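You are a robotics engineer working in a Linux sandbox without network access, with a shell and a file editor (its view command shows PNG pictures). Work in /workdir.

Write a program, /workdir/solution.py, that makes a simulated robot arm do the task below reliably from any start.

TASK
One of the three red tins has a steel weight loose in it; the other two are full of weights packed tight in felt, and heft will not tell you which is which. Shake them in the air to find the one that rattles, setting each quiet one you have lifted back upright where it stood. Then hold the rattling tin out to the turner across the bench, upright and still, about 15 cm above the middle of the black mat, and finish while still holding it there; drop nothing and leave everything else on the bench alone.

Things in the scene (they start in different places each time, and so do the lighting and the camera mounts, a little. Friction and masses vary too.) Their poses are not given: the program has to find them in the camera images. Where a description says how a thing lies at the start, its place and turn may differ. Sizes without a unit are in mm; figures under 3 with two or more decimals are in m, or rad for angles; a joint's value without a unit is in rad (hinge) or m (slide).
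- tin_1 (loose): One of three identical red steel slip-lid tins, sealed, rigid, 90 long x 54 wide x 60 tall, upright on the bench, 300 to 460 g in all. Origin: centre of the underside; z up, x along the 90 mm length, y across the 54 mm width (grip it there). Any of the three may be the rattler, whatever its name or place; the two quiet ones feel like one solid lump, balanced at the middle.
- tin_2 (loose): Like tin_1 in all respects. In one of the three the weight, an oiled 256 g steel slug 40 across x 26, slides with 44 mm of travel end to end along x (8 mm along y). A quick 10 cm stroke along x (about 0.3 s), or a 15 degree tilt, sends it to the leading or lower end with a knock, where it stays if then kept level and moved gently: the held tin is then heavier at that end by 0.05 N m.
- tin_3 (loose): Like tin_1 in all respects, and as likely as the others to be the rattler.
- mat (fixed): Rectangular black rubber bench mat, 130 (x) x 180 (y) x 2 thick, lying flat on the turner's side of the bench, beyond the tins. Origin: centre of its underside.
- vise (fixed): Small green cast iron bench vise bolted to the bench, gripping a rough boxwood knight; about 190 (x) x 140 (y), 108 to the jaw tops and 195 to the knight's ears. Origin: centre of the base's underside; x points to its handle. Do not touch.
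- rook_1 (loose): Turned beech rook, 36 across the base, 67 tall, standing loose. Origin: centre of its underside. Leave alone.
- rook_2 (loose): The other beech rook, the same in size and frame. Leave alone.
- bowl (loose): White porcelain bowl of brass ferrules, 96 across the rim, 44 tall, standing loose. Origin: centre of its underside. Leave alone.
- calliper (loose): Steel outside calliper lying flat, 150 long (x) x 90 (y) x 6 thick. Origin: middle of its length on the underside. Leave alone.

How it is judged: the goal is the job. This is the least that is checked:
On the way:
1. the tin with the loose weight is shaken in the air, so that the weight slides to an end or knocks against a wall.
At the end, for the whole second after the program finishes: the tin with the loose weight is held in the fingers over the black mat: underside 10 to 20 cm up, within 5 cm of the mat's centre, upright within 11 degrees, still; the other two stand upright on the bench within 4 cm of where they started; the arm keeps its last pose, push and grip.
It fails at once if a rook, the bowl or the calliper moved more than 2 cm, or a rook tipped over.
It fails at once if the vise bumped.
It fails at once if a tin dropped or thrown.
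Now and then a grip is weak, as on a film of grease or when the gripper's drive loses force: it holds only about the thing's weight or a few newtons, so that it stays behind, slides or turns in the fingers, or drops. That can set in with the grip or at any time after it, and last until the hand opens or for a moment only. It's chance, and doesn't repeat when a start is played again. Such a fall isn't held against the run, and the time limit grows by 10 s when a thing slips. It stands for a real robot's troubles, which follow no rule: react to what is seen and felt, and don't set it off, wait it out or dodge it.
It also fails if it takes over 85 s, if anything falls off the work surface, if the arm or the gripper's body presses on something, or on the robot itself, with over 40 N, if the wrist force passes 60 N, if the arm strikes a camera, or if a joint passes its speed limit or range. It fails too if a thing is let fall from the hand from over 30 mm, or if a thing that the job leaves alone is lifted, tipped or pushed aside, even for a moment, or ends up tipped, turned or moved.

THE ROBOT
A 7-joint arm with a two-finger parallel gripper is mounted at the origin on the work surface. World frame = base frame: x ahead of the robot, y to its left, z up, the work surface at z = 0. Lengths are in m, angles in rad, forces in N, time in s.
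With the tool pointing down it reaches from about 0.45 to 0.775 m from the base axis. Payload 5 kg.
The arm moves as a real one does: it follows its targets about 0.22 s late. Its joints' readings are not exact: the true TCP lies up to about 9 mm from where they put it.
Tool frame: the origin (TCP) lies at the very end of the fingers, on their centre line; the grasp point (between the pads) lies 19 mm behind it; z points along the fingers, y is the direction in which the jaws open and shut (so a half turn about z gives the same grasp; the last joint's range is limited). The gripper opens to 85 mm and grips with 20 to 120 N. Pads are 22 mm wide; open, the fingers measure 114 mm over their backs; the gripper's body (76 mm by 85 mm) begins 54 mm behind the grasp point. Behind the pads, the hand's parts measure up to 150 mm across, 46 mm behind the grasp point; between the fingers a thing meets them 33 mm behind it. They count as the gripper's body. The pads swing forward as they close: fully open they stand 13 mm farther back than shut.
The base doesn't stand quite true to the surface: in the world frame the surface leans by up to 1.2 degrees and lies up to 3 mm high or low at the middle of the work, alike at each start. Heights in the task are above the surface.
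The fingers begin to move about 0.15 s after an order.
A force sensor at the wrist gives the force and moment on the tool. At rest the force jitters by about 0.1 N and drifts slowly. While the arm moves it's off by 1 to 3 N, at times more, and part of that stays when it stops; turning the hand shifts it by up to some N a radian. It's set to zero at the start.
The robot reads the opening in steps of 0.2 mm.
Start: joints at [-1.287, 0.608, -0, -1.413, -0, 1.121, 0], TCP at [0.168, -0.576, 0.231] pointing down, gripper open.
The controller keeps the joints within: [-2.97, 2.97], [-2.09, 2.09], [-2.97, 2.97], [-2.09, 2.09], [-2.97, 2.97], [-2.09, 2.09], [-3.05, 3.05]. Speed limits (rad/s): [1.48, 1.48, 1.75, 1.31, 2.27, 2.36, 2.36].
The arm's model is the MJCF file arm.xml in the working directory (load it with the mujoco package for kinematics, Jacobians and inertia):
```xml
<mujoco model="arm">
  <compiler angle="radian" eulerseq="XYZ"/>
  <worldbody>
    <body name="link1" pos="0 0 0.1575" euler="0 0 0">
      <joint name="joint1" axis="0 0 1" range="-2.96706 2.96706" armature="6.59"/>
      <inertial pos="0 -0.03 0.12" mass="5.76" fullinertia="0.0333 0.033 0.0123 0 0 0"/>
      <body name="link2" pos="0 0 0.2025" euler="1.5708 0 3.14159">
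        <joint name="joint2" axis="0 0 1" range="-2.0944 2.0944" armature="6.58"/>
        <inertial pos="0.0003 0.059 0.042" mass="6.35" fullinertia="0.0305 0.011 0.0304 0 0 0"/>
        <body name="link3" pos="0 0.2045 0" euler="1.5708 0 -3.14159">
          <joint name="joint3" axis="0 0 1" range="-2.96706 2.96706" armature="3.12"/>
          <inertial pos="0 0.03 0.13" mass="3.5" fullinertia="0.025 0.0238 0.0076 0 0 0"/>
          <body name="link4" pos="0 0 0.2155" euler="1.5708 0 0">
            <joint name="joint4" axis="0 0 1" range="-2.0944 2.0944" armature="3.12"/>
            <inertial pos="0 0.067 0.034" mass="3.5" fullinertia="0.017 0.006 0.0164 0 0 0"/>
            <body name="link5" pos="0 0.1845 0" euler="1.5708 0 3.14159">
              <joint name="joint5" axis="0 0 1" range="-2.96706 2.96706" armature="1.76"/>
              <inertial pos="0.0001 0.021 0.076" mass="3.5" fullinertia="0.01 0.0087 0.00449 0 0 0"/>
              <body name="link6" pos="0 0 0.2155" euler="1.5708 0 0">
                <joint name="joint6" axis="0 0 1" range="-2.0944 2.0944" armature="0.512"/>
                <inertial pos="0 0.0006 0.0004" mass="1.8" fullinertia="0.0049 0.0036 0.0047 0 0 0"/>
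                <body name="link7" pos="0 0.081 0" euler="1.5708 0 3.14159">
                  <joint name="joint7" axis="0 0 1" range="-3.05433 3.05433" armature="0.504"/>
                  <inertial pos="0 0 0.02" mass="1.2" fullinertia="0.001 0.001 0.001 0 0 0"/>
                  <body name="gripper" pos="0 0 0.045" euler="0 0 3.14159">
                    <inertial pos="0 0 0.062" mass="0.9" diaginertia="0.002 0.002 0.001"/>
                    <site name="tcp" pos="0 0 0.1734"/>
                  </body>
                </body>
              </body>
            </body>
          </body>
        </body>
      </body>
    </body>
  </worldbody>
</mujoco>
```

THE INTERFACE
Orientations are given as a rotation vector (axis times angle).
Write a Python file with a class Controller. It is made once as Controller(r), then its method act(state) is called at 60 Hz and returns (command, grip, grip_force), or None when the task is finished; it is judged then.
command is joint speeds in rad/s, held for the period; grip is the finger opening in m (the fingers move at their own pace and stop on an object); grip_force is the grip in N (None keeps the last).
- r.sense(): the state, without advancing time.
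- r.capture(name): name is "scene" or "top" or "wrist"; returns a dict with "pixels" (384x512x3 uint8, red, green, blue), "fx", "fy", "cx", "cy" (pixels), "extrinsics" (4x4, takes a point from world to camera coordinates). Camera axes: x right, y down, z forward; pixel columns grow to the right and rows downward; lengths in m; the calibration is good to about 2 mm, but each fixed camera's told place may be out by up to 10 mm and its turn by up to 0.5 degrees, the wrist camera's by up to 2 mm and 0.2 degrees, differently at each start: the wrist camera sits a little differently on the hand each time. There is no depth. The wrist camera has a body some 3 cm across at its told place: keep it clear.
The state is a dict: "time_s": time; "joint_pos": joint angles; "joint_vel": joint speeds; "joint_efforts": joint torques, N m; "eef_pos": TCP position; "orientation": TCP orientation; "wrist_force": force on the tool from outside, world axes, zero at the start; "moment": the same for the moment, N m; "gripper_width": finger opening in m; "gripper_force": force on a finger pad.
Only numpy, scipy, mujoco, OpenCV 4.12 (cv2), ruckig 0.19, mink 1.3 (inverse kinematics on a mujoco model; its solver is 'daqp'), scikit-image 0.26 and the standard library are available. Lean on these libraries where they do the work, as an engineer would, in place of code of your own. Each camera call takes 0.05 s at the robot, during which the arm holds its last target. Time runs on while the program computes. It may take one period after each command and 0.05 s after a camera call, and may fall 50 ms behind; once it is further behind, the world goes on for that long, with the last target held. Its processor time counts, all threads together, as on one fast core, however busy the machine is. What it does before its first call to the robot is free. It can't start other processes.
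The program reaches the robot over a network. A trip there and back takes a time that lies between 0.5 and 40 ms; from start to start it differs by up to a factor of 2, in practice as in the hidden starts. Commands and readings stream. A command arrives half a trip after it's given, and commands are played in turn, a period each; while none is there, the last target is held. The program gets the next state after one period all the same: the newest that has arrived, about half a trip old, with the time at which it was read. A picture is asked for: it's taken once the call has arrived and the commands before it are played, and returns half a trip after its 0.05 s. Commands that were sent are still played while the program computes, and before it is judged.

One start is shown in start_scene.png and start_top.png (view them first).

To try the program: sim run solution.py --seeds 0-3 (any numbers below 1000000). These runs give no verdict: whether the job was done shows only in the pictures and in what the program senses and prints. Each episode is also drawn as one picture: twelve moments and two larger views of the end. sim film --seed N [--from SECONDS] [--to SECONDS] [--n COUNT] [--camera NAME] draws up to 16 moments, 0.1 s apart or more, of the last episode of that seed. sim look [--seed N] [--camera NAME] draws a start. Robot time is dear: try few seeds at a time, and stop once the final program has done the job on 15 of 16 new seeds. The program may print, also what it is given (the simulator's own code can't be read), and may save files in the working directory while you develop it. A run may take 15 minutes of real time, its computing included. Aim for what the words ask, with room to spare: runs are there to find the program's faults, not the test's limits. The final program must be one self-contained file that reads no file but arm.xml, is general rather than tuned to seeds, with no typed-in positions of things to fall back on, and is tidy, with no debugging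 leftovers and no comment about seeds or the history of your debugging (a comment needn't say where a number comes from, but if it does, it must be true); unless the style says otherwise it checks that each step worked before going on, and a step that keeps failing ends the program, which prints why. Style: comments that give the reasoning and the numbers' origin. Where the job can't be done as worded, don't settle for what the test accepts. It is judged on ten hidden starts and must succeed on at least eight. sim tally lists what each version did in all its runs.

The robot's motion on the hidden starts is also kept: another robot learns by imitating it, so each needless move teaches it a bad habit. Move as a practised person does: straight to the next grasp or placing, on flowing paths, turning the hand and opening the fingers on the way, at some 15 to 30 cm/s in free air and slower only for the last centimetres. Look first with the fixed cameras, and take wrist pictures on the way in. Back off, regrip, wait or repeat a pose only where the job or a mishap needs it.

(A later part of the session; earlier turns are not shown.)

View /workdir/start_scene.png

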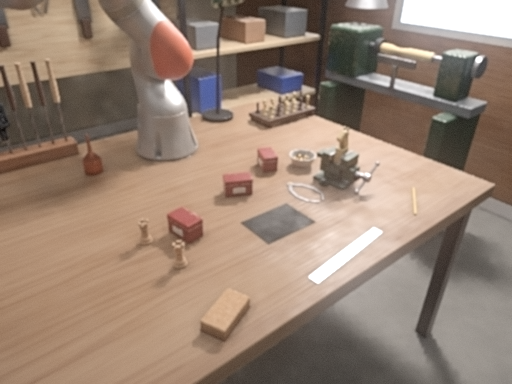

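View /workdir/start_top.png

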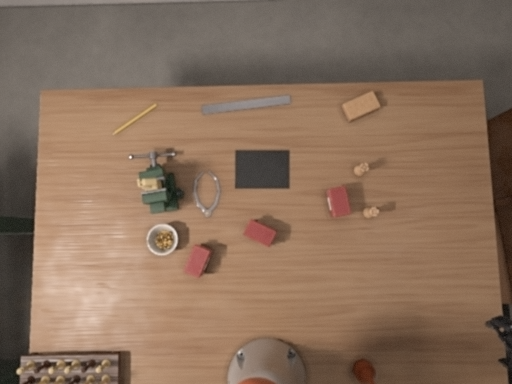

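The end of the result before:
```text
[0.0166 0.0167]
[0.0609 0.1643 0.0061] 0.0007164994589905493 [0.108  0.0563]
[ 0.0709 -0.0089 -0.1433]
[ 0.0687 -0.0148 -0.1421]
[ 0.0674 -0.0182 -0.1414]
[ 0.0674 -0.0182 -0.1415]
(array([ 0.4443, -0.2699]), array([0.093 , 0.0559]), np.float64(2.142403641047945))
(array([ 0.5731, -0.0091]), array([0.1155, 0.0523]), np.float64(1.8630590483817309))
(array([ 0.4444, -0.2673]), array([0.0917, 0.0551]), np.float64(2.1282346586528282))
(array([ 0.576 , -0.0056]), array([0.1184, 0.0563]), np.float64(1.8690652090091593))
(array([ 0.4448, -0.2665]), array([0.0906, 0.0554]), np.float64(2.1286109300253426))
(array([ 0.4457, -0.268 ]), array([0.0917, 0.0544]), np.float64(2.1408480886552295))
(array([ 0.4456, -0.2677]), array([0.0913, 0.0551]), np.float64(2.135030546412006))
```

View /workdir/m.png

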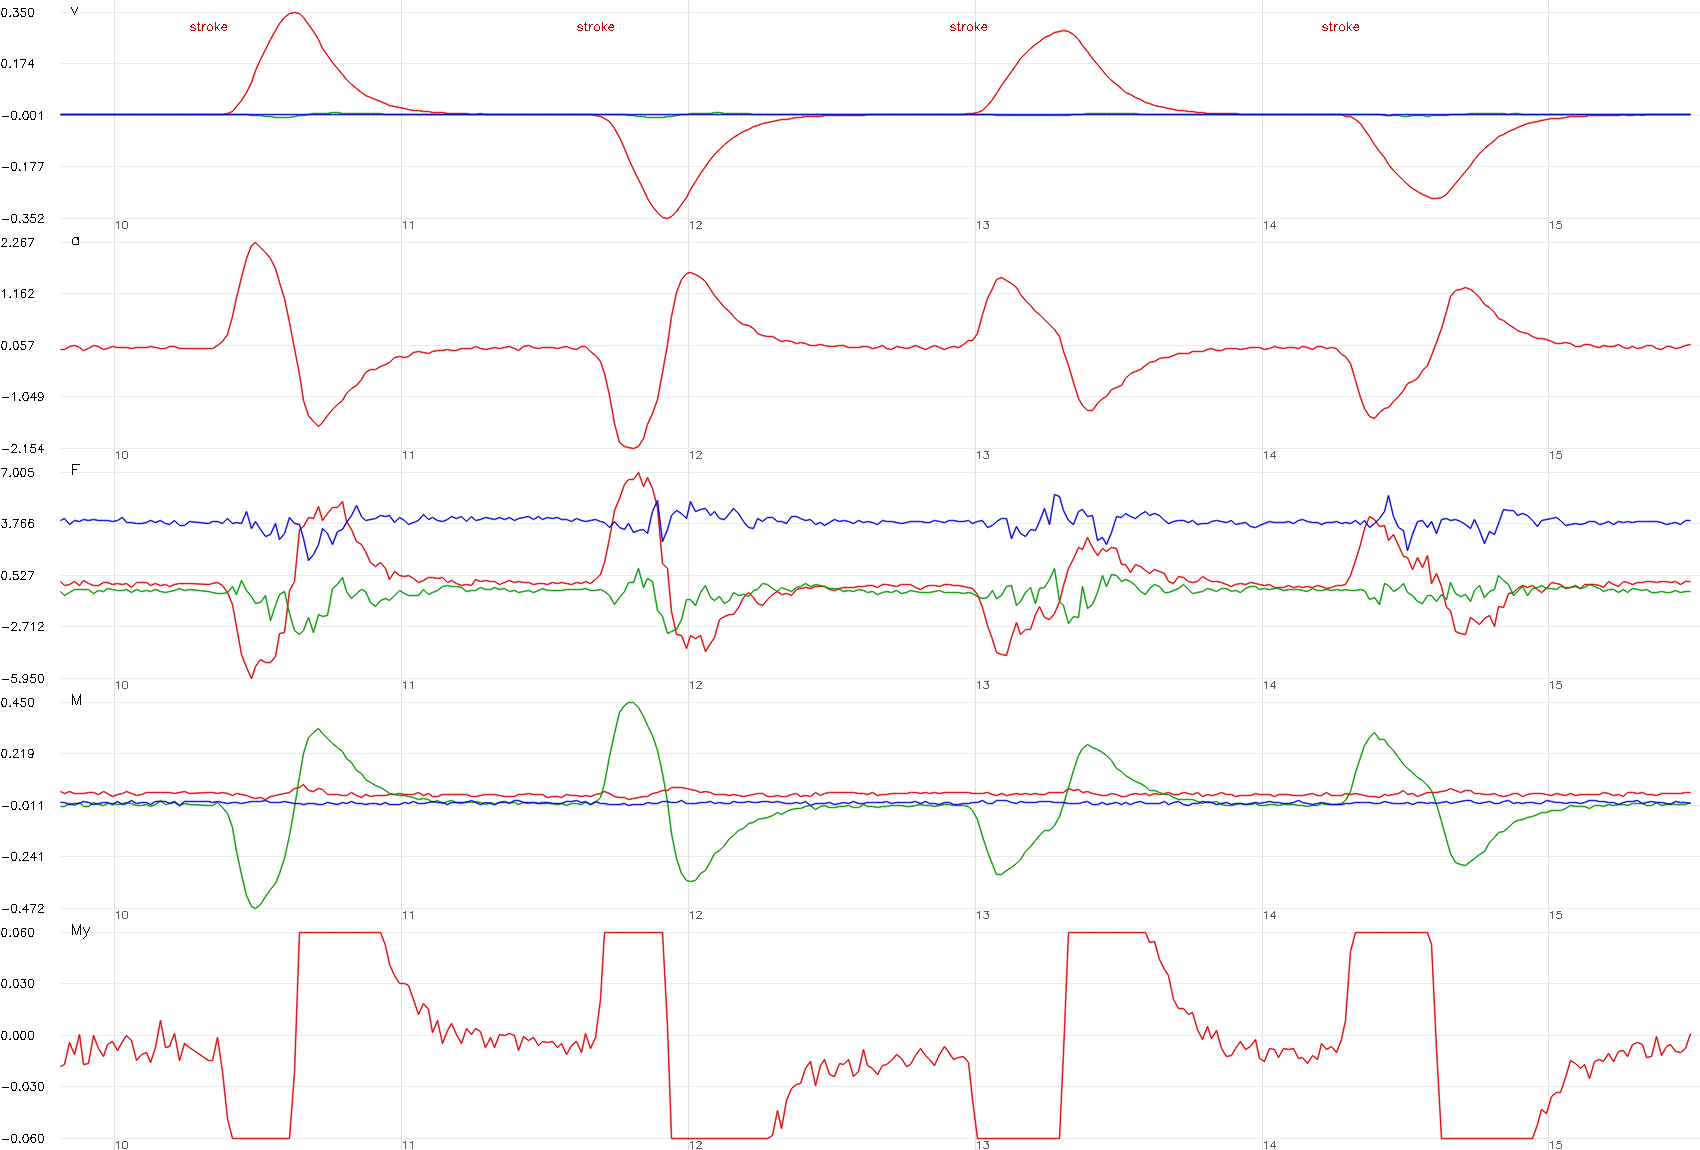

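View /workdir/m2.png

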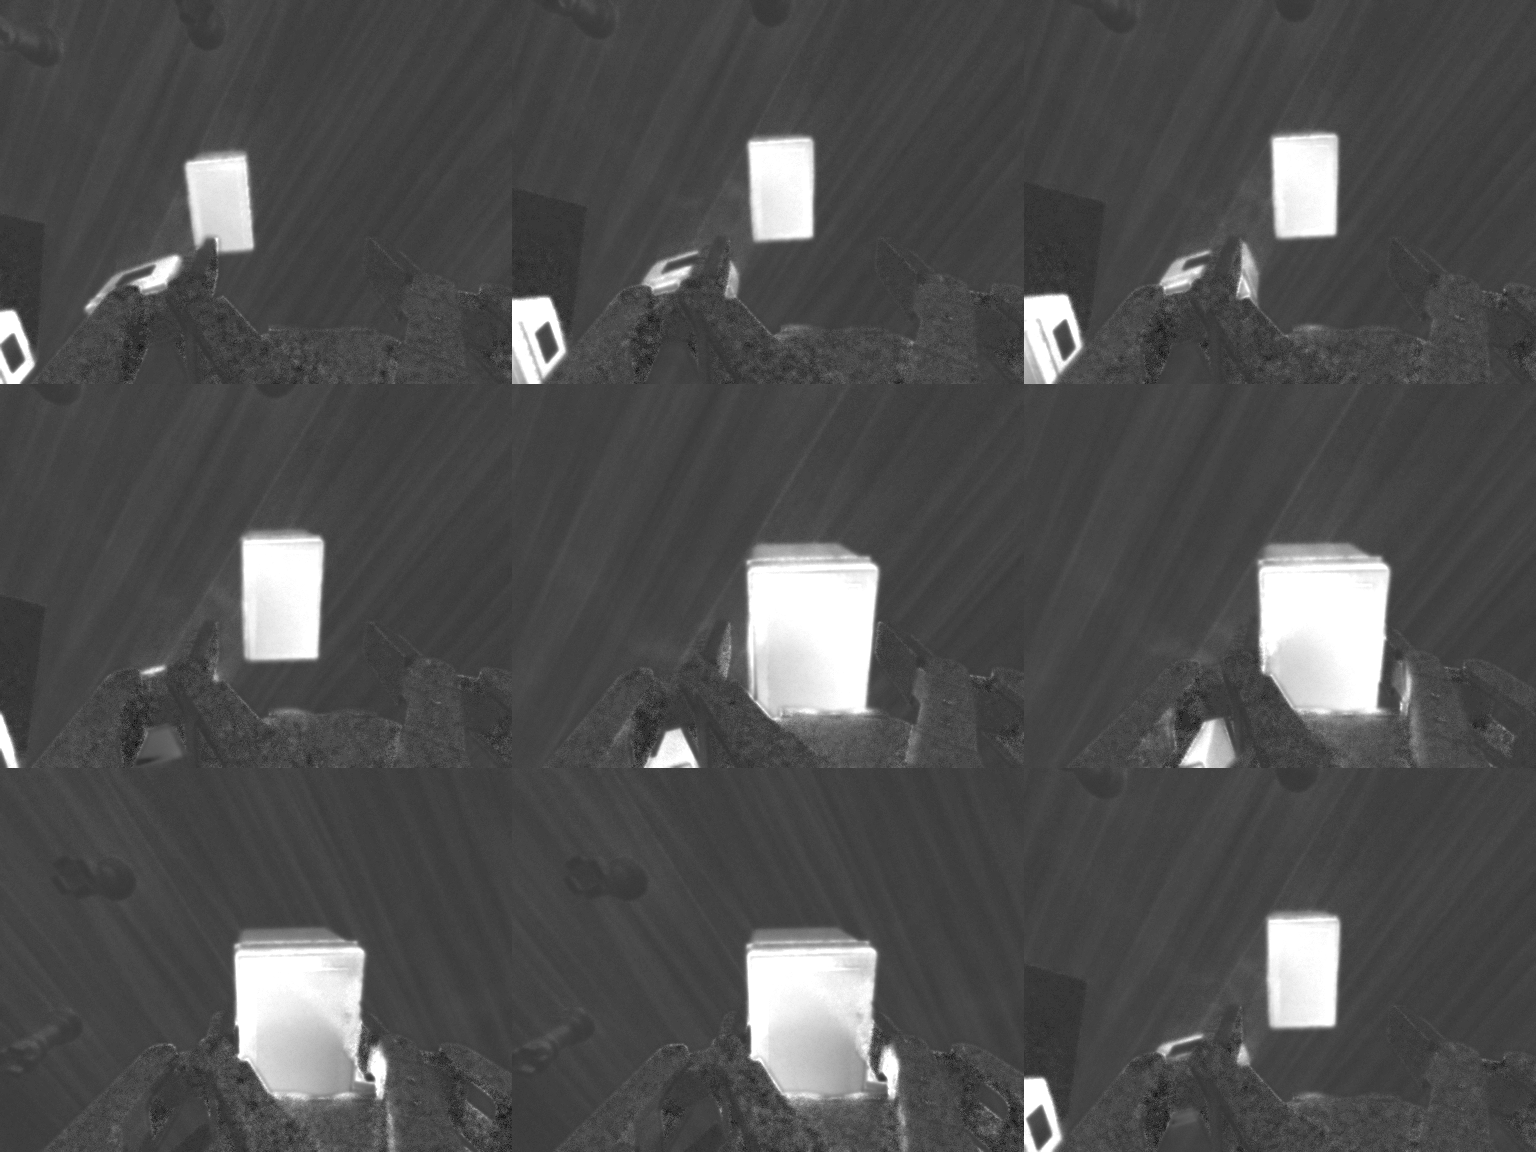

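```bash
cd /workdir; rm pics/look_*; for s in $(seq 100 135); do sim look --seed $s --camera top; done > looks.txt; python -c "
import cv2,numpy as np
fs=[l.split()[-1] for l in open('looks.txt')]
im=[cv2.resize(cv2.imread(f)[105:285,100:420],None,fx=1.25,fy=1.25,interpolation=cv2.INTER_CUBIC) for f in fs]
for i,m in enumerate(im): cv2.putText(m,str(100+i),(3,220),0,.5,(255,255,255))
cv2.imwrite('m.png',np.vstack([np.hstack(im[i:i+4]) for i in range(0,36,4)]))
"
```

View /workdir/m.png

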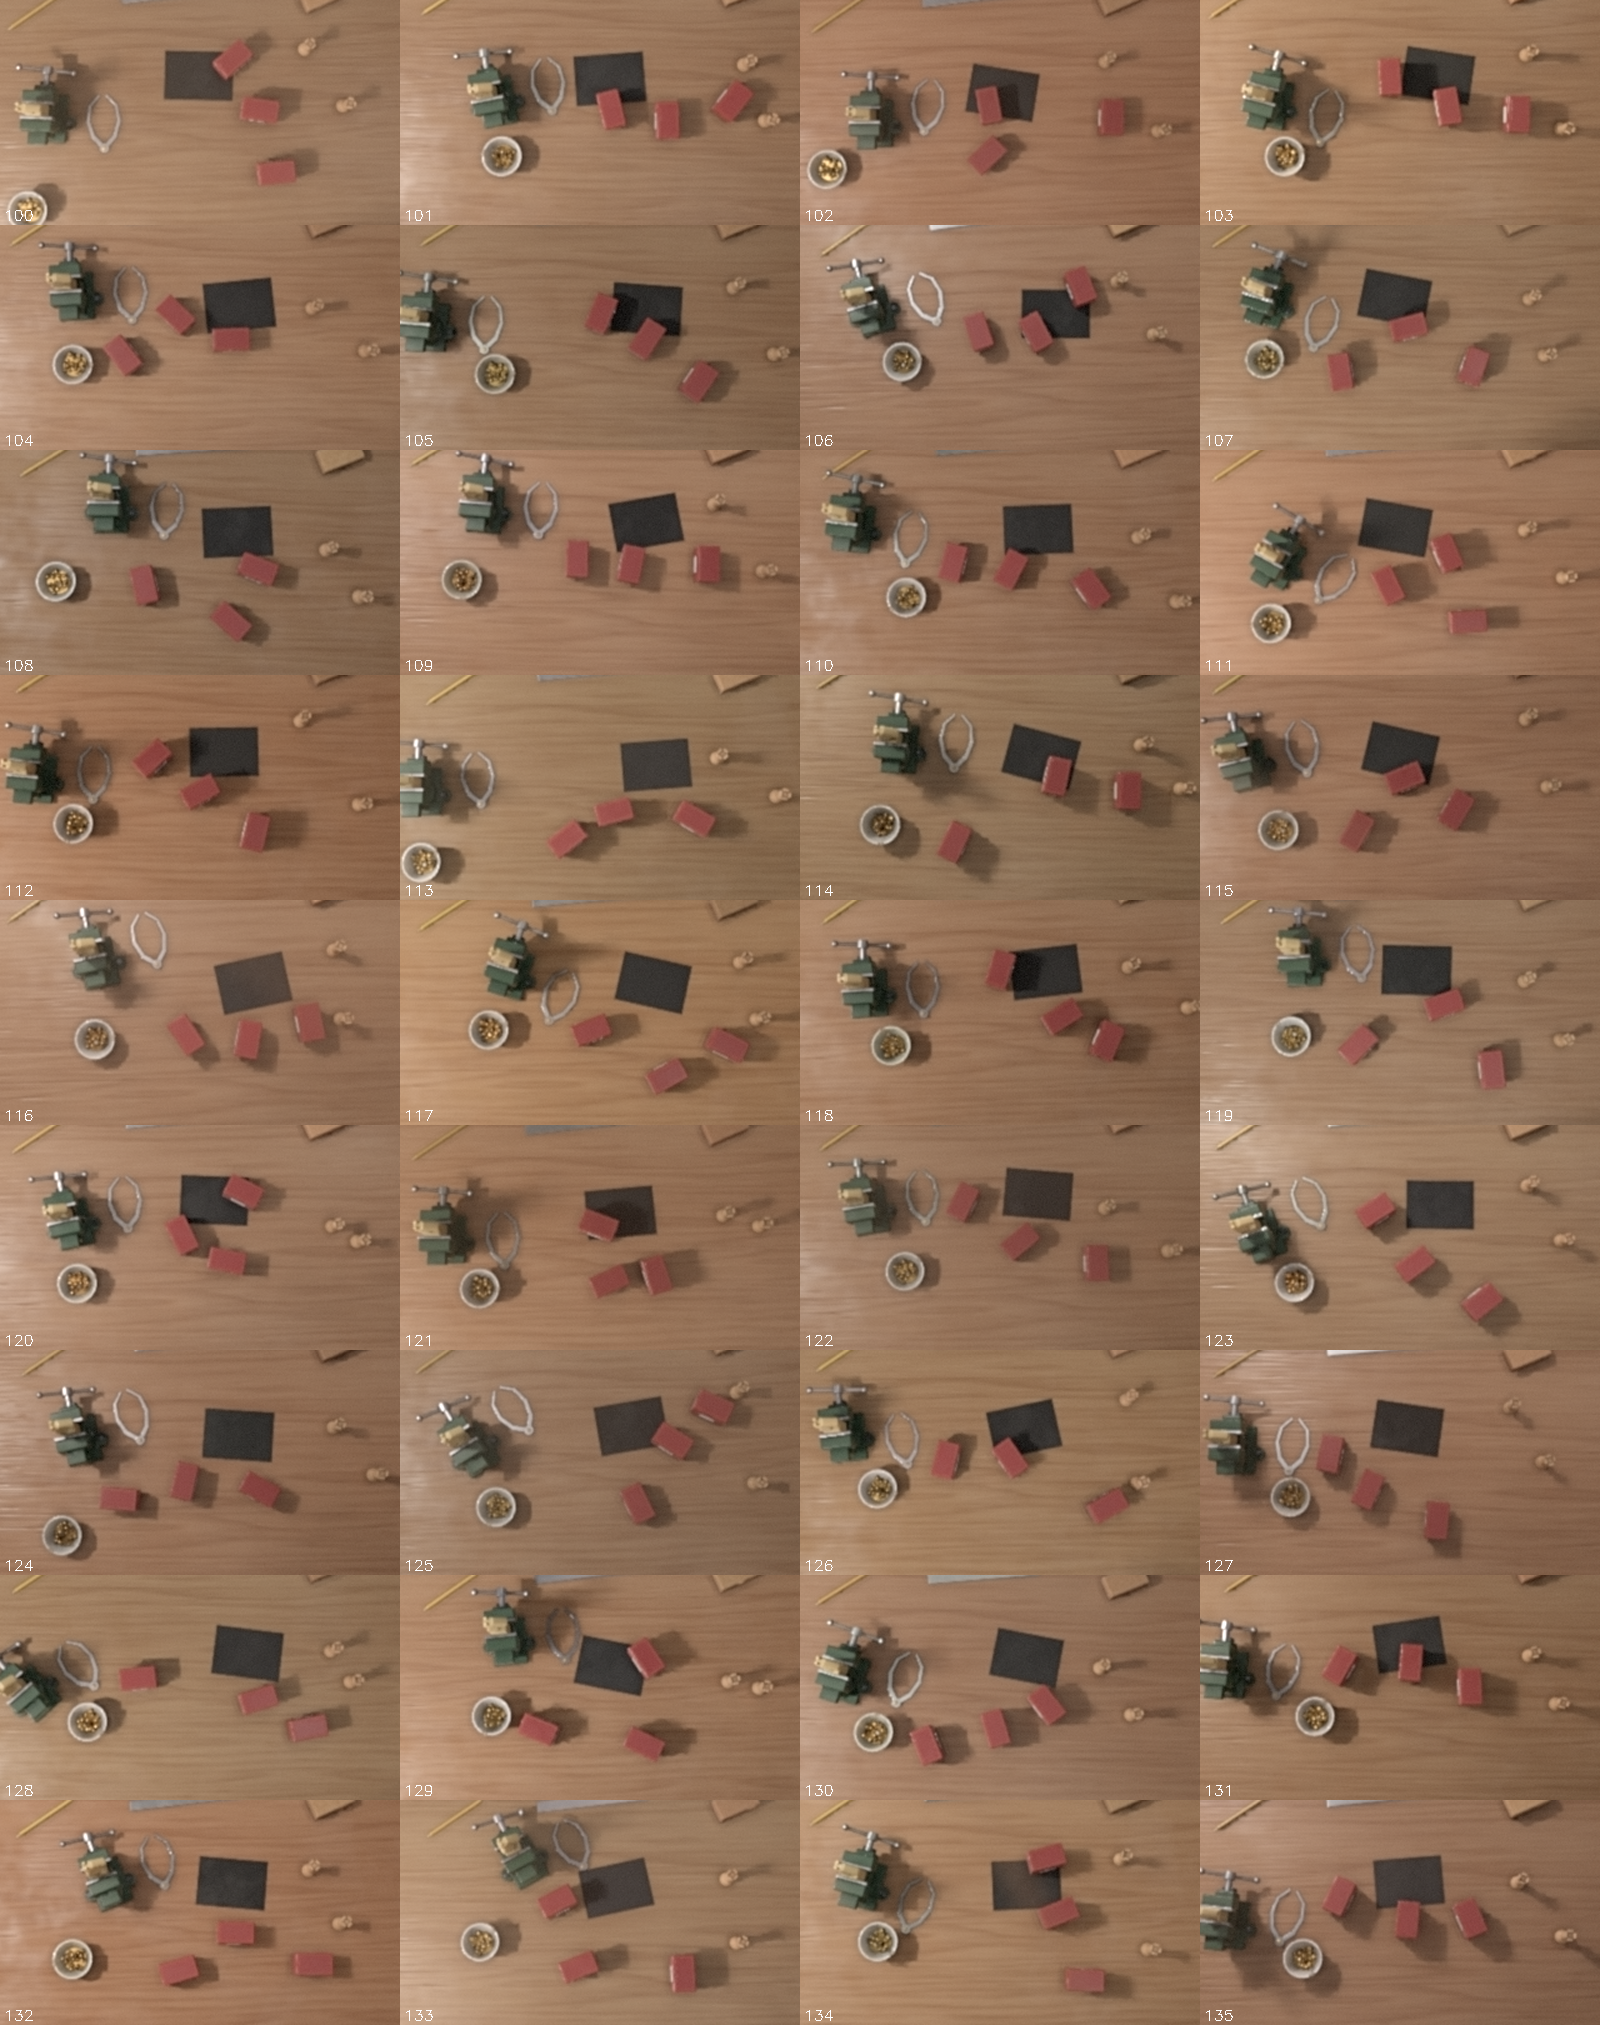

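```bash
cd /workdir; cat > solution.py <<'E'
"""Find the tin that rattles by shaking the tins in turn, and hold it out over the mat.

The top camera finds the tins, the mat and the vise; the wrist camera corrects each grasp on the
way in. A lifted tin gets a quick stroke along its length each way. A loose weight ends up at the
leading end after each stroke, so the moment at the wrist differs between the two; with a packed
tin it does not. The job is written as generators that yield once per control period.
"""
from dataclasses import dataclass

import cv2
import mink
import mujoco
import numpy as np
from scipy.optimize import least_squares
from scipy.spatial.transform import Rotation

cv2.setNumThreads(1)  # Processor time counts over all threads.

# From the task sheet.
DT = 1 / 60
TIN = np.array([0.090, 0.054, 0.060])
MAT = np.array([0.180, 0.130])
JOINT_RANGE = np.array([2.97, 2.09, 2.97, 2.09, 2.97, 2.09, 3.05])
JOINT_SPEED = np.array([1.48, 1.48, 1.75, 1.31, 2.27, 2.36, 2.36])
LAG = 0.22
OFFER_HEIGHT = 0.15

GRASP_HEIGHT = 0.026
HOVER_HEIGHT = 0.14
LOOK_HEIGHT = 0.10
OVER_ROOKS = 0.085
OVER_VISE = 0.125

OPENING = 0.070
LIGHT_GRIP = 20.0
FIRM_GRIP = 70.0

SPEED = 0.27
TURN_SPEED = 1.7
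RAMP = 0.4

STROKE = 0.10
OVERSHOOT = 0.35
RATTLE_SHIFT = 0.055
QUIET_SHIFT = 0.025

TRIES = 5
UP = np.array([0.0, 0.0, 1.0, 0.0])
CORNERS = TIN * [[x, y, z] for x in (-0.5, 0.5) for y in (-0.5, 0.5) for z in (-0.5, 0.5)]


class GiveUp(Exception):
    """A step keeps failing; the message says which."""


class Slip(Exception):
    """The tin is not, or no longer, held as it should be."""


def half_turn(angle):
    """The angle brought within +-90 degrees: tins and grasps repeat every half turn."""
    return (angle + np.pi / 2) % np.pi - np.pi / 2


def azimuth(point):
    return np.arctan2(point[1], point[0])


# ---------------------------------------------------------------------------------- seeing

def project(view, points):
    p = points @ view["extrinsics"][:3, :3].T + view["extrinsics"][:3, 3]
    return p[:, :2] / p[:, 2:] * (view["fx"], view["fy"]) + (view["cx"], view["cy"])


def back_project(view, pixels, height):
    """Where the pixels' rays meet the level plane at this height."""
    camera = np.linalg.inv(view["extrinsics"])
    xy = (np.asarray(pixels, float) - (view["cx"], view["cy"])) / (view["fx"], view["fy"])
    rays = np.c_[xy, np.ones(len(xy))] @ camera[:3, :3].T
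    return (camera[:3, 3] + rays * (height - camera[2, 3]) / rays[:, 2:])[:, :2]


def rectangle(points):
    """Centre, (length, width) and heading of the least rectangle round the points."""
    centre, (a, b), angle = cv2.minAreaRect(np.float32(points * 1000))
    return np.array(centre) / 1000, np.array([max(a, b), min(a, b)]) / 1000, np.radians(angle + 90 * (b > a))


def outlines(mask, min_area, speck=3):
    mask = cv2.morphologyEx(mask.astype(np.uint8), cv2.MORPH_OPEN, np.ones((speck, speck), np.uint8))
    found, _ = cv2.findContours(mask, cv2.RETR_EXTERNAL, cv2.CHAIN_APPROX_NONE)
    return [c[:, 0] for c in found if cv2.contourArea(c) >= min_area]


def channels(view):
    return cv2.split(cv2.GaussianBlur(view["pixels"], (3, 3), 0).astype(np.float32))


def redness(view):
    r, g, b = channels(view)
    red = (r - 2 * g + b) / (r + g + b + 60)
    return red


def in_front(point):
    return point[0] > 0.2 and 0.3 < np.hypot(*point[:2]) < 0.9


def fit_box(view, points, place, guess):
    """Fit the tin's silhouette to outline points; place(parameters) gives its corners in the world."""
    def distances(parameters):
        hull = cv2.convexHull(np.float32(project(view, place(parameters))), returnPoints=False)[:, 0]
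        corners = project(view, place(parameters))[hull]
        edges = np.roll(corners, -1, axis=0) - corners
        normals = edges[:, ::-1] * (1, -1) / np.linalg.norm(edges, axis=1, keepdims=True)
        return (points @ normals.T - (corners * normals).sum(axis=1)).max(axis=1)

    fit = least_squares(distances, guess, loss="soft_l1", x_scale="jac", ftol=1e-3, max_nfev=20)
    return fit.x, np.mean(np.abs(fit.fun) < 2.5)


def standing(pose):
    """Corners of an upright tin whose underside is at (x, y, z, yaw)."""
    c, s = np.cos(pose[3]), np.sin(pose[3])
    return CORNERS @ np.array([[c, s, 0], [-s, c, 0], [0, 0, 1]]) + pose[:3] + (0, 0, TIN[2] / 2)


def survey_tins(view):
    """Poses of the tin-shaped red things in a top picture, best match first."""
    found = []
    for outline in outlines(redness(view) > 0.09, 200):
        centre, size, yaw = rectangle(back_project(view, outline, TIN[2]))
        if in_front(centre) and np.abs(size - TIN[:2]).max() < 0.035:
            (x, y, yaw), match = fit_box(view, outline, lambda p: standing(np.r_[p[:2], 0, p[2]]), np.r_[centre, yaw])
            found.append((match, np.array([x, y, 0, yaw])))
    return [pose for _, pose in sorted(found, key=lambda f: -f[0])]


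def survey_mat(view):
    r, g, b = channels(view)
    brightness = (r + g + b) / 3
    warmth = (r - b) / (brightness + 10)
    middle = np.s_[96:288:4, 128:384:4]
    best, best_misfit = None, 0.06
    for share in (0.5, 0.35, 0.65, 0.8):
        mask = (warmth < share * np.median(warmth[middle])) & (brightness < 0.85 * np.median(brightness[middle])) & (g < r + 6)
        for outline in outlines(mask, 800, speck=7):
            centre, size, _ = rectangle(back_project(view, outline, 0))
            misfit = np.abs(size - MAT).sum()
            if in_front(centre) and misfit < best_misfit:
                best, best_misfit = centre, misfit
    return best


def survey_vise(view):
    r, g, b = channels(view)
    rows, columns = np.nonzero((g > r + 3) & (g > b + 3))
    points = back_project(view, np.c_[columns, rows], 0.07)
    points = points[(points[:, 0] > 0.3) & (np.hypot(*points.T) < 0.9)]
    return np.median(points, axis=0) if len(points) > 50 else None


def clear_points(view, outline):
    """The outline without the stretches where the black fingers or the picture's edge cut it off."""
    dark = (view["pixels"][..., 0] < 70).astype(np.uint8)
    dark[:225] = 0
    dark[[0, -1]] = dark[:, [0, -1]] = 1
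    hidden = cv2.dilate(dark, np.ones((9, 9), np.uint8))
    return outline[hidden[outline[:, 1], outline[:, 0]] == 0][::2]


def sight_tin(view, expected, within):
    """Pose of the upright tin near the expected pose in a wrist picture, or None."""
    found = [(rectangle(back_project(view, o, expected[2] + TIN[2])), o) for o in outlines(redness(view) > 0.075, 1000)]
    found = [f for f in found if np.linalg.norm(f[0][0] - expected[:2]) < within]
    if not found:
        return None
    (centre, _, yaw), outline = max(found, key=lambda f: len(f[1]))
    points = clear_points(view, outline)
    if len(points) < 60:
        return None
    pose, match = fit_box(view, points, standing, np.r_[centre, expected[2], yaw])
    print("sight", np.round(pose - expected, 4), pose.round(4), match, len(points))
    return pose if match > 0.8 and abs(pose[2]) < 0.025 else None


def sight_held_tin(view, hand):
    """How far the held tin has slid (along, down) and turned in the fingers, or None if unclear."""
    rotation, tcp = hand

    def place(p):
        return (CORNERS @ Rotation.from_rotvec([0, p[2], 0]).as_matrix().T + (p[0], p[3], p[1] + GRASP_HEIGHT - TIN[2] / 2)) @ rotation.T + tcp

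    found = outlines(redness(view) > 0.075, 3000)
    if not found:
        return None
    points = clear_points(view, max(found, key=cv2.contourArea))
    if len(points) < 30:
        return None
    shift, match = fit_box(view, points, place, np.zeros(4))
    print("held", shift.round(4), match, len(points))
    return shift


# ---------------------------------------------------------------------------------- moving

def progress(t, duration, ramp):
    """Share of a move done at time t: steady speed between two half-cosine ramps."""
    def run_up(t):
        t = max(t, 0.0)
        return t - ramp / 2 if t > ramp else (t - ramp / np.pi * np.sin(np.pi * t / ramp)) / 2

    return (run_up(t) - run_up(t - duration + ramp)) / (duration - ramp)


class Arm:
    """Turns moves of the downward-pointing hand, in (x, y, z, yaw), into joint speeds."""

    def __init__(self):
        model = mujoco.MjModel.from_xml_path("arm.xml")
        model.jnt_range[:] = np.c_[0.02 - JOINT_RANGE, JOINT_RANGE - 0.02]
        self.config = mink.Configuration(model)
        self.hand_task = mink.FrameTask("tcp", "site", position_cost=10.0, orientation_cost=0.5)
        elbow_task = mink.PostureTask(model, cost=[0, 0, 0.01, 0, 0, 0, 0])
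        elbow_task.set_target(np.zeros(7))
        self.tasks = [self.hand_task, elbow_task]
        speeds = {f"joint{i + 1}": 0.92 * limit for i, limit in enumerate(JOINT_SPEED)}
        self.limits = [mink.ConfigurationLimit(model, gain=0.3), mink.VelocityLimit(model, speeds)]
        self.start_from(np.zeros(7))
        self.step()  # The solver is slow on its first call; make that before the clock runs.

    def start_from(self, joints):
        self.config.update(np.array(joints))
        tcp = self.config.get_transform_frame_to_world("tcp", "site").as_matrix()
        self.target = np.r_[tcp[:3, 3], azimuth(tcp[:3, 0])]
        self.goal = self.target.copy()
        self.moves = []
        self.time = 0.0

    def move(self, delta, duration=None, delay=0.0, ramp=RAMP):
        """Add a move and return the time until it ends."""
        if duration is None:
            duration = ramp + max(np.linalg.norm(delta[:3]) / SPEED, abs(delta[3]) / TURN_SPEED)
        self.goal = self.goal + delta
        self.moves.append((delta, self.time + delay, duration, min(ramp, duration / 2)))
        return delay + duration

    def move_level(self, pose, **timing):
        return self.move((pose - self.goal) * (1, 1, 0, 1), **timing)

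    def move_height(self, height, **timing):
        return self.move((height - self.goal[2]) * UP, **timing)

    def halt(self):
        self.moves = []
        self.goal = self.target.copy()

    def step(self):
        self.time += DT
        self.moves = [m for m in self.moves if self.time < m[1] + m[2]]
        self.target = self.goal - sum(delta * (1 - progress(self.time - start, duration, ramp))
                                      for delta, start, duration, ramp in self.moves)
        down = mink.SO3.from_rpy_radians(np.pi, 0.0, self.target[3])
        self.hand_task.set_target(mink.SE3.from_rotation_and_translation(down, self.target[:3]))
        speeds = mink.solve_ik(self.config, self.tasks, DT, "daqp", damping=1e-4, limits=self.limits)
        self.config.integrate_inplace(speeds, DT)
        return speeds


# ---------------------------------------------------------------------------------- the job

@dataclass
class Tin:
    pose: np.ndarray
    home: np.ndarray = None
    rattles: bool = None


class Controller:
    def __init__(self, r):
        self.robot = r
        self.arm = Arm()
        self.state = r.sense()
        self.arm.start_from(self.state["joint_pos"])
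        self.opening, self.grip_force = OPENING, LIGHT_GRIP
        self.holding = False
        self.camera_error = np.zeros(4)
        self.job = self.run()

    def act(self, state):
        self.state = state
        try:
            next(self.job)
        except StopIteration:
            return None
        except GiveUp as reason:
            print(f"Giving up: {reason}.")
            return None
        return self.arm.step(), self.opening, self.grip_force

    def run(self):
        self.survey()
        for tin in self.tins:
            yield from self.handle(tin)
            if tin.rattles:
                print("Holding the rattling tin over the mat.")
                return
        raise GiveUp("none of the tins rattled")

    def survey(self):
        for _ in range(TRIES):
            view = self.robot.capture("top")
            poses, self.mat, self.vise = survey_tins(view), survey_mat(view), survey_vise(view)
            if len(poses) >= 3 and self.mat is not None and self.vise is not None:
                self.tins = [Tin(pose) for pose in sorted(poses[:3], key=azimuth)]
                return
        raise GiveUp("the top camera does not show three tins, the mat and the vise")

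    def handle(self, tin):
        for _ in range(TRIES):
            try:
                yield from self.reach(tin)
                yield from self.grasp()
                yield from self.lift(tin)
                if tin.rattles is None:
                    yield from self.shake(tin)
                if tin.rattles:
                    yield from self.offer(tin)
                else:
                    yield from self.set_down(tin.home)
                return
            except Slip as slip:
                print(f"{self.state['time_s']:.1f} s: {slip}.")
                yield from self.recover(tin)
        raise GiveUp("a tin slips every time it is gripped")

    def wait(self, seconds):
        for _ in range(round(seconds / DT)):
            yield
            if self.holding and self.state["gripper_width"] < TIN[1] - 0.008:
                raise Slip("the tin has left the fingers")
            if self.holding and self.state["gripper_force"] < LIGHT_GRIP / 2:
                raise Slip("the grip has lost its force")

    def hand(self):
        return Rotation.from_rotvec(self.state["orientation"]).as_matrix(), np.array(self.state["eef_pos"])

    def nearest_grasp(self, pose):
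        """The pose with the one of its equivalent yaws that the hand turns least to reach."""
        yaw = self.arm.goal[3] + half_turn(pose[3] - self.arm.goal[3])
        twist = yaw - azimuth(pose)
        if abs(twist) > 2.4:
            yaw -= np.pi * np.sign(twist)
        return np.r_[pose[:3], yaw]

    def reach(self, tin):
        arm = self.arm
        expected = self.nearest_grasp(tin.pose + (self.camera_error if tin.home is None else 0))
        hover = expected + HOVER_HEIGHT * UP
        if arm.goal[2] < hover[2] - 0.03:
            arm.move_height(hover[2])
            arrival = arm.move_level(hover, delay=0.35)
        else:
            arrival = arm.move(hover - arm.goal)
        arm.move_height(expected[2] + LOOK_HEIGHT, duration=0.8, delay=arrival - 0.35)
        yield from self.wait(arrival + 0.05)
        for _ in range(TRIES):
            seen = sight_tin(self.robot.capture("wrist"), expected, 0.05)
            if seen is not None:
                break
            yield from self.wait(0.3)
        else:
            raise GiveUp("the wrist camera does not show an upright tin where one should be")
        seen[3] = expected[3] + half_turn(seen[3] - expected[3])
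        if tin.home is None:
            self.camera_error = (seen - tin.pose) * (1, 1, 1, 0)
            tin.home = seen
        tin.pose = seen
        aligned = arm.move_level(seen, ramp=0.25, duration=0.3 + np.linalg.norm((seen - arm.goal)[:2]) / 0.15)
        down = arm.move_height(seen[2] + GRASP_HEIGHT, duration=0.8, delay=max(aligned - 0.3, 0))
        yield from self.wait(down)

    def grasp(self):
        self.opening, self.grip_force = 0.0, LIGHT_GRIP
        for _ in range(round(1.5 / DT)):
            yield
            if self.state["gripper_force"] > 0.7 * LIGHT_GRIP:
                break
        else:
            raise Slip("the grip does not take")
        if abs(self.state["gripper_width"] - TIN[1]) > 0.004:
            raise Slip("the fingers have not closed on the tin's sides")
        self.holding, self.grip_force = True, FIRM_GRIP

    def lift(self, tin):
        arm = self.arm
        near_vise = np.linalg.norm(tin.pose[:2] - self.vise) < 0.2
        rise = arm.move((OVER_VISE if near_vise else OVER_ROOKS) * UP)
        if tin.rattles is None:
            skew = half_turn(azimuth(tin.pose) + np.pi / 2 - arm.goal[3])
            turn = skew - np.clip(skew, -0.25, 0.25)
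            rise = max(rise, arm.move(np.r_[0, 0, 0, turn], delay=0.25))
        yield from self.wait(rise + 0.1)
        self.check_seat()

    def check_seat(self):
        view = self.robot.capture("wrist")
        self.state = self.robot.sense()
        shift = sight_held_tin(view, self.hand())
        if shift is None or np.abs(shift[:2]).max() > 0.01 or abs(shift[2]) > 0.2:
            raise Slip("the tin has shifted in the fingers")

    def shake(self, tin):
        yaw = self.arm.goal[3]
        along = np.array([np.cos(yaw), np.sin(yaw), 0, 0])
        if along[:2] @ (self.vise - self.arm.goal[:2]) > 0:
            along = -along
        for _ in range(3):
            out = yield from self.stroke(along)
            back = yield from self.stroke(-along)
            shift = np.cross(along[:3], (0, 0, -1)) @ (out - back)
            print(f"{self.state['time_s']:.1f} s: the moment shifts by {shift:.3f} N m.")
            self.check_seat()
            if shift > RATTLE_SHIFT or abs(shift) < QUIET_SHIFT:
                tin.rattles = bool(shift > RATTLE_SHIFT)
                return
        raise GiveUp("shaking gives no clear answer")

    def stroke(self, direction):
        speed = min(0.7, 0.85 * JOINT_SPEED[0] * np.hypot(*self.arm.goal[:2]))
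        ramp, end = 0.05, 0.0
        for length in ((1 + OVERSHOOT) * STROKE, -OVERSHOOT * STROKE):
            end = self.arm.move(length * direction, abs(length) / speed + ramp, delay=max(end - ramp, 0), ramp=ramp)
        yield from self.wait(end + 0.35)
        moments = []
        for _ in range(8):
            yield from self.wait(DT)
            moments.append(self.state["moment"])
        return np.mean(moments, axis=0)

    def offer(self, tin):
        arm = self.arm
        place = np.r_[self.mat, 0, arm.goal[3]] + self.camera_error + (OFFER_HEIGHT + GRASP_HEIGHT) * UP
        yield from self.wait(arm.move(place - arm.goal) + 2 * LAG)
        self.check_seat()
        yield from self.wait(0.1)

    def set_down(self, place, margin=0.002, creep=0.006):
        arm = self.arm
        height = place[2] + GRASP_HEIGHT
        hanging = self.state["wrist_force"][2]
        over = arm.move_level(place)
        near_by = np.linalg.norm(place[:2] - arm.target[:2]) < 0.01
        delay = max(over - (0.65 if near_by else 0.2), 0)
        near = arm.move_height(height + margin, duration=0.85, delay=delay)
        end = arm.move_height(height - 0.004, duration=(margin + 0.004) / creep + 0.1, delay=near - 0.1, ramp=0.1)
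        yield from self.wait(delay + 0.25)
        self.grip_force = LIGHT_GRIP
        for _ in range(round((end - delay) / DT)):
            yield from self.wait(DT)
            if self.state["wrist_force"][2] > hanging + 5:
                break
        else:
            print("no touch")
        arm.halt()
        arm.move_height(self.state["eef_pos"][2], duration=2 * DT)
        yield from self.release()

    def release(self):
        self.holding, self.opening = False, OPENING
        for _ in range(round(1.5 / DT)):
            yield
            if self.state["gripper_width"] > TIN[1] + 0.004:
                return
        raise GiveUp("the fingers do not open")

    def recover(self, tin):
        arm = self.arm
        arm.halt()
        self.holding = False
        yield from self.wait(0.1)
        if self.state["gripper_width"] > TIN[1] - 0.008:
            yield from self.set_down(tin.pose, margin=0.035, creep=0.02)
        else:
            yield from self.release()
E
cat > devtail.py <<'E'

import pickle as _pk, time as _tm, os as _os
_Base=Controller
class _R:
    def __init__(s,r,c): s.r=r; s.c=c
    def sense(s): return s.r.sense()
    def capture(s,n):
        v=s.r.capture(n); import sys
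        _pk.dump(('pic',n,v,s.r.sense(),sys._getframe(1).f_code.co_name),s.c._f); s.c._f.flush(); return v
class Controller(_Base):
    def __init__(s,r):
        fn='data/run_%d_%d.pkl'%(_tm.time()*1000%1e9,int.from_bytes(_os.urandom(1))); s._f=open(fn,'wb'); print('LOG',fn)
        super().__init__(_R(r,s))
    def act(s,st):
        t=_tm.process_time(); out=super().act(st)
        g=s.job; names=[]
        while g is not None and getattr(g,'gi_frame',None) is not None: names.append(g.gi_code.co_name); g=g.gi_yieldfrom
        _pk.dump(('st',dict(st,target=s.arm.target.copy(),opening=s.opening,gcmd=s.grip_force,cpu=_tm.process_time()-t,phase='/'.join(n for n in names[2:] if n!='wait'))),s._f); s._f.flush()
        return out
E
cat > go.sh <<'E'
#!/bin/bash
cat solution.py devtail.py $2 > dev.py; sim run dev.py --seeds $1 | tee -a runs.txt
E
chmod +x go.sh
cat > t1.py <<'E'
import pickle,glob,cv2,numpy as np,time
from solution import *
np.set_printoptions(precision=3,suppress=True,linewidth=200)
V=[pickle.load(open(f,'rb'))['top'] for f in sorted(glob.glob('data/start_*'))]
V+=[dict(V[1],pixels=cv2.imread(l.split()[-1])[...,::-1].copy()) for l in open('looks.txt')]
out=[]
for v in V:
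    t=time.time();T,m,vi=survey_tins(v),survey_mat(v),survey_vise(v);t=time.time()-t
    print(len(T),m,vi,np.array([np.hypot(*p[:2]) for p in T]),min(np.linalg.norm(p[:2]-vi) for p in T).round(3),round(t,3))
    im=cv2.resize(v['pixels'][...,::-1],None,fx=1,fy=1).copy()
    for p in T: cv2.polylines(im,[np.int32(project(v,standing(p)[[1,3,7,5]])*8)],True,(0,255,0),1,cv2.LINE_AA,3)
    for q,z in((m,0),(vi,.07)):
        if q is not None: cv2.circle(im,tuple(np.int32(project(v,np.r_[q,z][None])[0]).tolist()),2,(0,255,255),-1)
    out.append(im[105:285,100:380])
cv2.imwrite('m.png',np.vstack([np.hstack(out[i:i+6]) for i in range(0,len(out),6)]))
E
python t1.py
```

View /workdir/m.png

```text
3 [0.653 0.039] [0.528 0.352] [0.442 0.546 0.628] 0.213 0.058
3 [ 0.649 -0.03 ] [0.682 0.326] [0.515 0.487 0.608] 0.29 0.04
3 [ 0.611 -0.048] [0.634 0.273] [0.453 0.463 0.596] 0.221 0.056
3 [ 0.659 -0.076] [0.598 0.407] [0.489 0.574 0.538] 0.286 0.08
3 [0.628 0.009] [0.573 0.407] [0.455 0.492 0.692] 0.526 0.071
3 [0.643 0.012] [0.696 0.221] [0.421 0.474 0.572] 0.326 0.063
3 [ 0.644 -0.046] [0.507 0.32 ] [0.475 0.48  0.584] 0.214 0.039
3 [ 0.616 -0.125] [0.632 0.324] [0.423 0.575 0.577] 0.245 0.041
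3 [ 0.627 -0.131] [0.537 0.395] [0.438 0.545 0.458] 0.324 0.039
3 [0.666 0.023] [0.691 0.282] [0.444 0.492 0.605] 0.26 0.038
3 [ 0.658 -0.046] [0.527 0.407] [0.436 0.559 0.52 ] 0.263 0.037
3 [ 0.622 -0.072] [0.534 0.44 ] [0.443 0.494 0.491] 0.291 0.036
3 [0.659 0.007] [0.523 0.395] [0.451 0.584 0.697] 0.503 0.042
3 [ 0.653 -0.02 ] [0.573 0.255] [0.563 0.57  0.67 ] 0.282 0.059
3 [ 0.617 -0.004] [0.592 0.322] [0.456 0.58  0.61 ] 0.294 0.061
3 [ 0.668 -0.099] [0.573 0.32 ] [0.587 0.651 0.622] 0.306 0.059
3 [ 0.651 -0.097] [0.65  0.313] [0.551 0.561 0.621] 0.18 0.061
3 [ 0.641 -0.12 ] [0.581 0.43 ] [0.51  0.569 0.621] 0.436 0.058
3 [ 0.626 -0.139] [0.586 0.341] [0.576 0.581 0.714] 0.288 0.053
3 [0.667 0.016] [0.635 0.327] [0.499 0.589 0.518] 0.239 0.059
3 [ 0.642 -0.093] [0.674 0.225] [0.421 0.523 0.562] 0.191 0.057
3 [ 0.668 -0.117] [0.681 0.292] [0.561 0.571 0.613] 0.26 0.062
3 [ 0.648 -0.093] [0.641 0.365] [0.542 0.544 0.574] 0.259 0.061
3 [0.656 0.017] [0.549 0.303] [0.445 0.504 0.594] 0.277 0.057
3 [ 0.658 -0.059] [0.575 0.409] [0.468 0.549 0.646] 0.294 0.066
3 [ 0.622 -0.14 ] [0.539 0.456] [0.533 0.499 0.442] 0.389 0.07
3 [ 0.646 -0.105] [0.643 0.254] [0.442 0.604 0.632] 0.257 0.074
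3 [0.656 0.001] [0.676 0.389] [0.467 0.521 0.584] 0.358 0.06
3 [ 0.637 -0.133] [0.643 0.264] [0.504 0.505 0.595] 0.267 0.058
3 [ 0.639 -0.133] [0.649 0.22 ] [0.432 0.57  0.516] 0.238 0.061
3 [ 0.669 -0.118] [0.598 0.325] [0.569 0.669 0.554] 0.333 0.061
3 [ 0.673 -0.038] [0.668 0.235] [0.494 0.591 0.475] 0.226 0.09
3 [ 0.66  -0.033] [0.583 0.317] [0.506 0.567 0.686] 0.273 0.059
3 [ 0.635 -0.049] [0.541 0.396] [0.452 0.487 0.593] 0.397 0.062
3 [ 0.676 -0.095] [0.614 0.336] [0.55  0.657 0.546] 0.245 0.076
3 [ 0.649 -0.099] [0.549 0.342] [0.493 0.63  0.444] 0.29 0.057
3 [ 0.635 -0.094] [0.598 0.297] [0.511 0.512 0.514] 0.161 0.065
3 [ 0.658 -0.078] [0.564 0.315] [0.467 0.64  0.754] 0.419 0.074
3 [ 0.65 -0.06] [0.612 0.377] [0.521 0.585 0.574] 0.244 0.07
3 [ 0.653 -0.013] [0.648 0.427] [0.425 0.499 0.607] 0.26 0.062
3 [ 0.651 -0.12 ] [0.538 0.402] [0.528 0.548 0.607] 0.252 0.072
3 [ 0.621 -0.025] [0.653 0.235] [0.433 0.486 0.644] 0.208 0.073
3 [ 0.641 -0.065] [0.575 0.384] [0.459 0.529 0.456] 0.255 0.072
3 [ 0.678 -0.021] [0.581 0.431] [0.586 0.633 0.623] 0.281 0.061
3 [ 0.64  -0.078] [0.617 0.223] [0.421 0.509 0.516] 0.262 0.058
3 [ 0.629 -0.039] [0.671 0.189] [0.43  0.6   0.455] 0.115 0.076
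3 [ 0.633 -0.066] [0.623 0.331] [0.575 0.705 0.443] 0.452 0.07
3 [ 0.644 -0.019] [0.53 0.45] [0.57  0.542 0.62 ] 0.304 0.064
```

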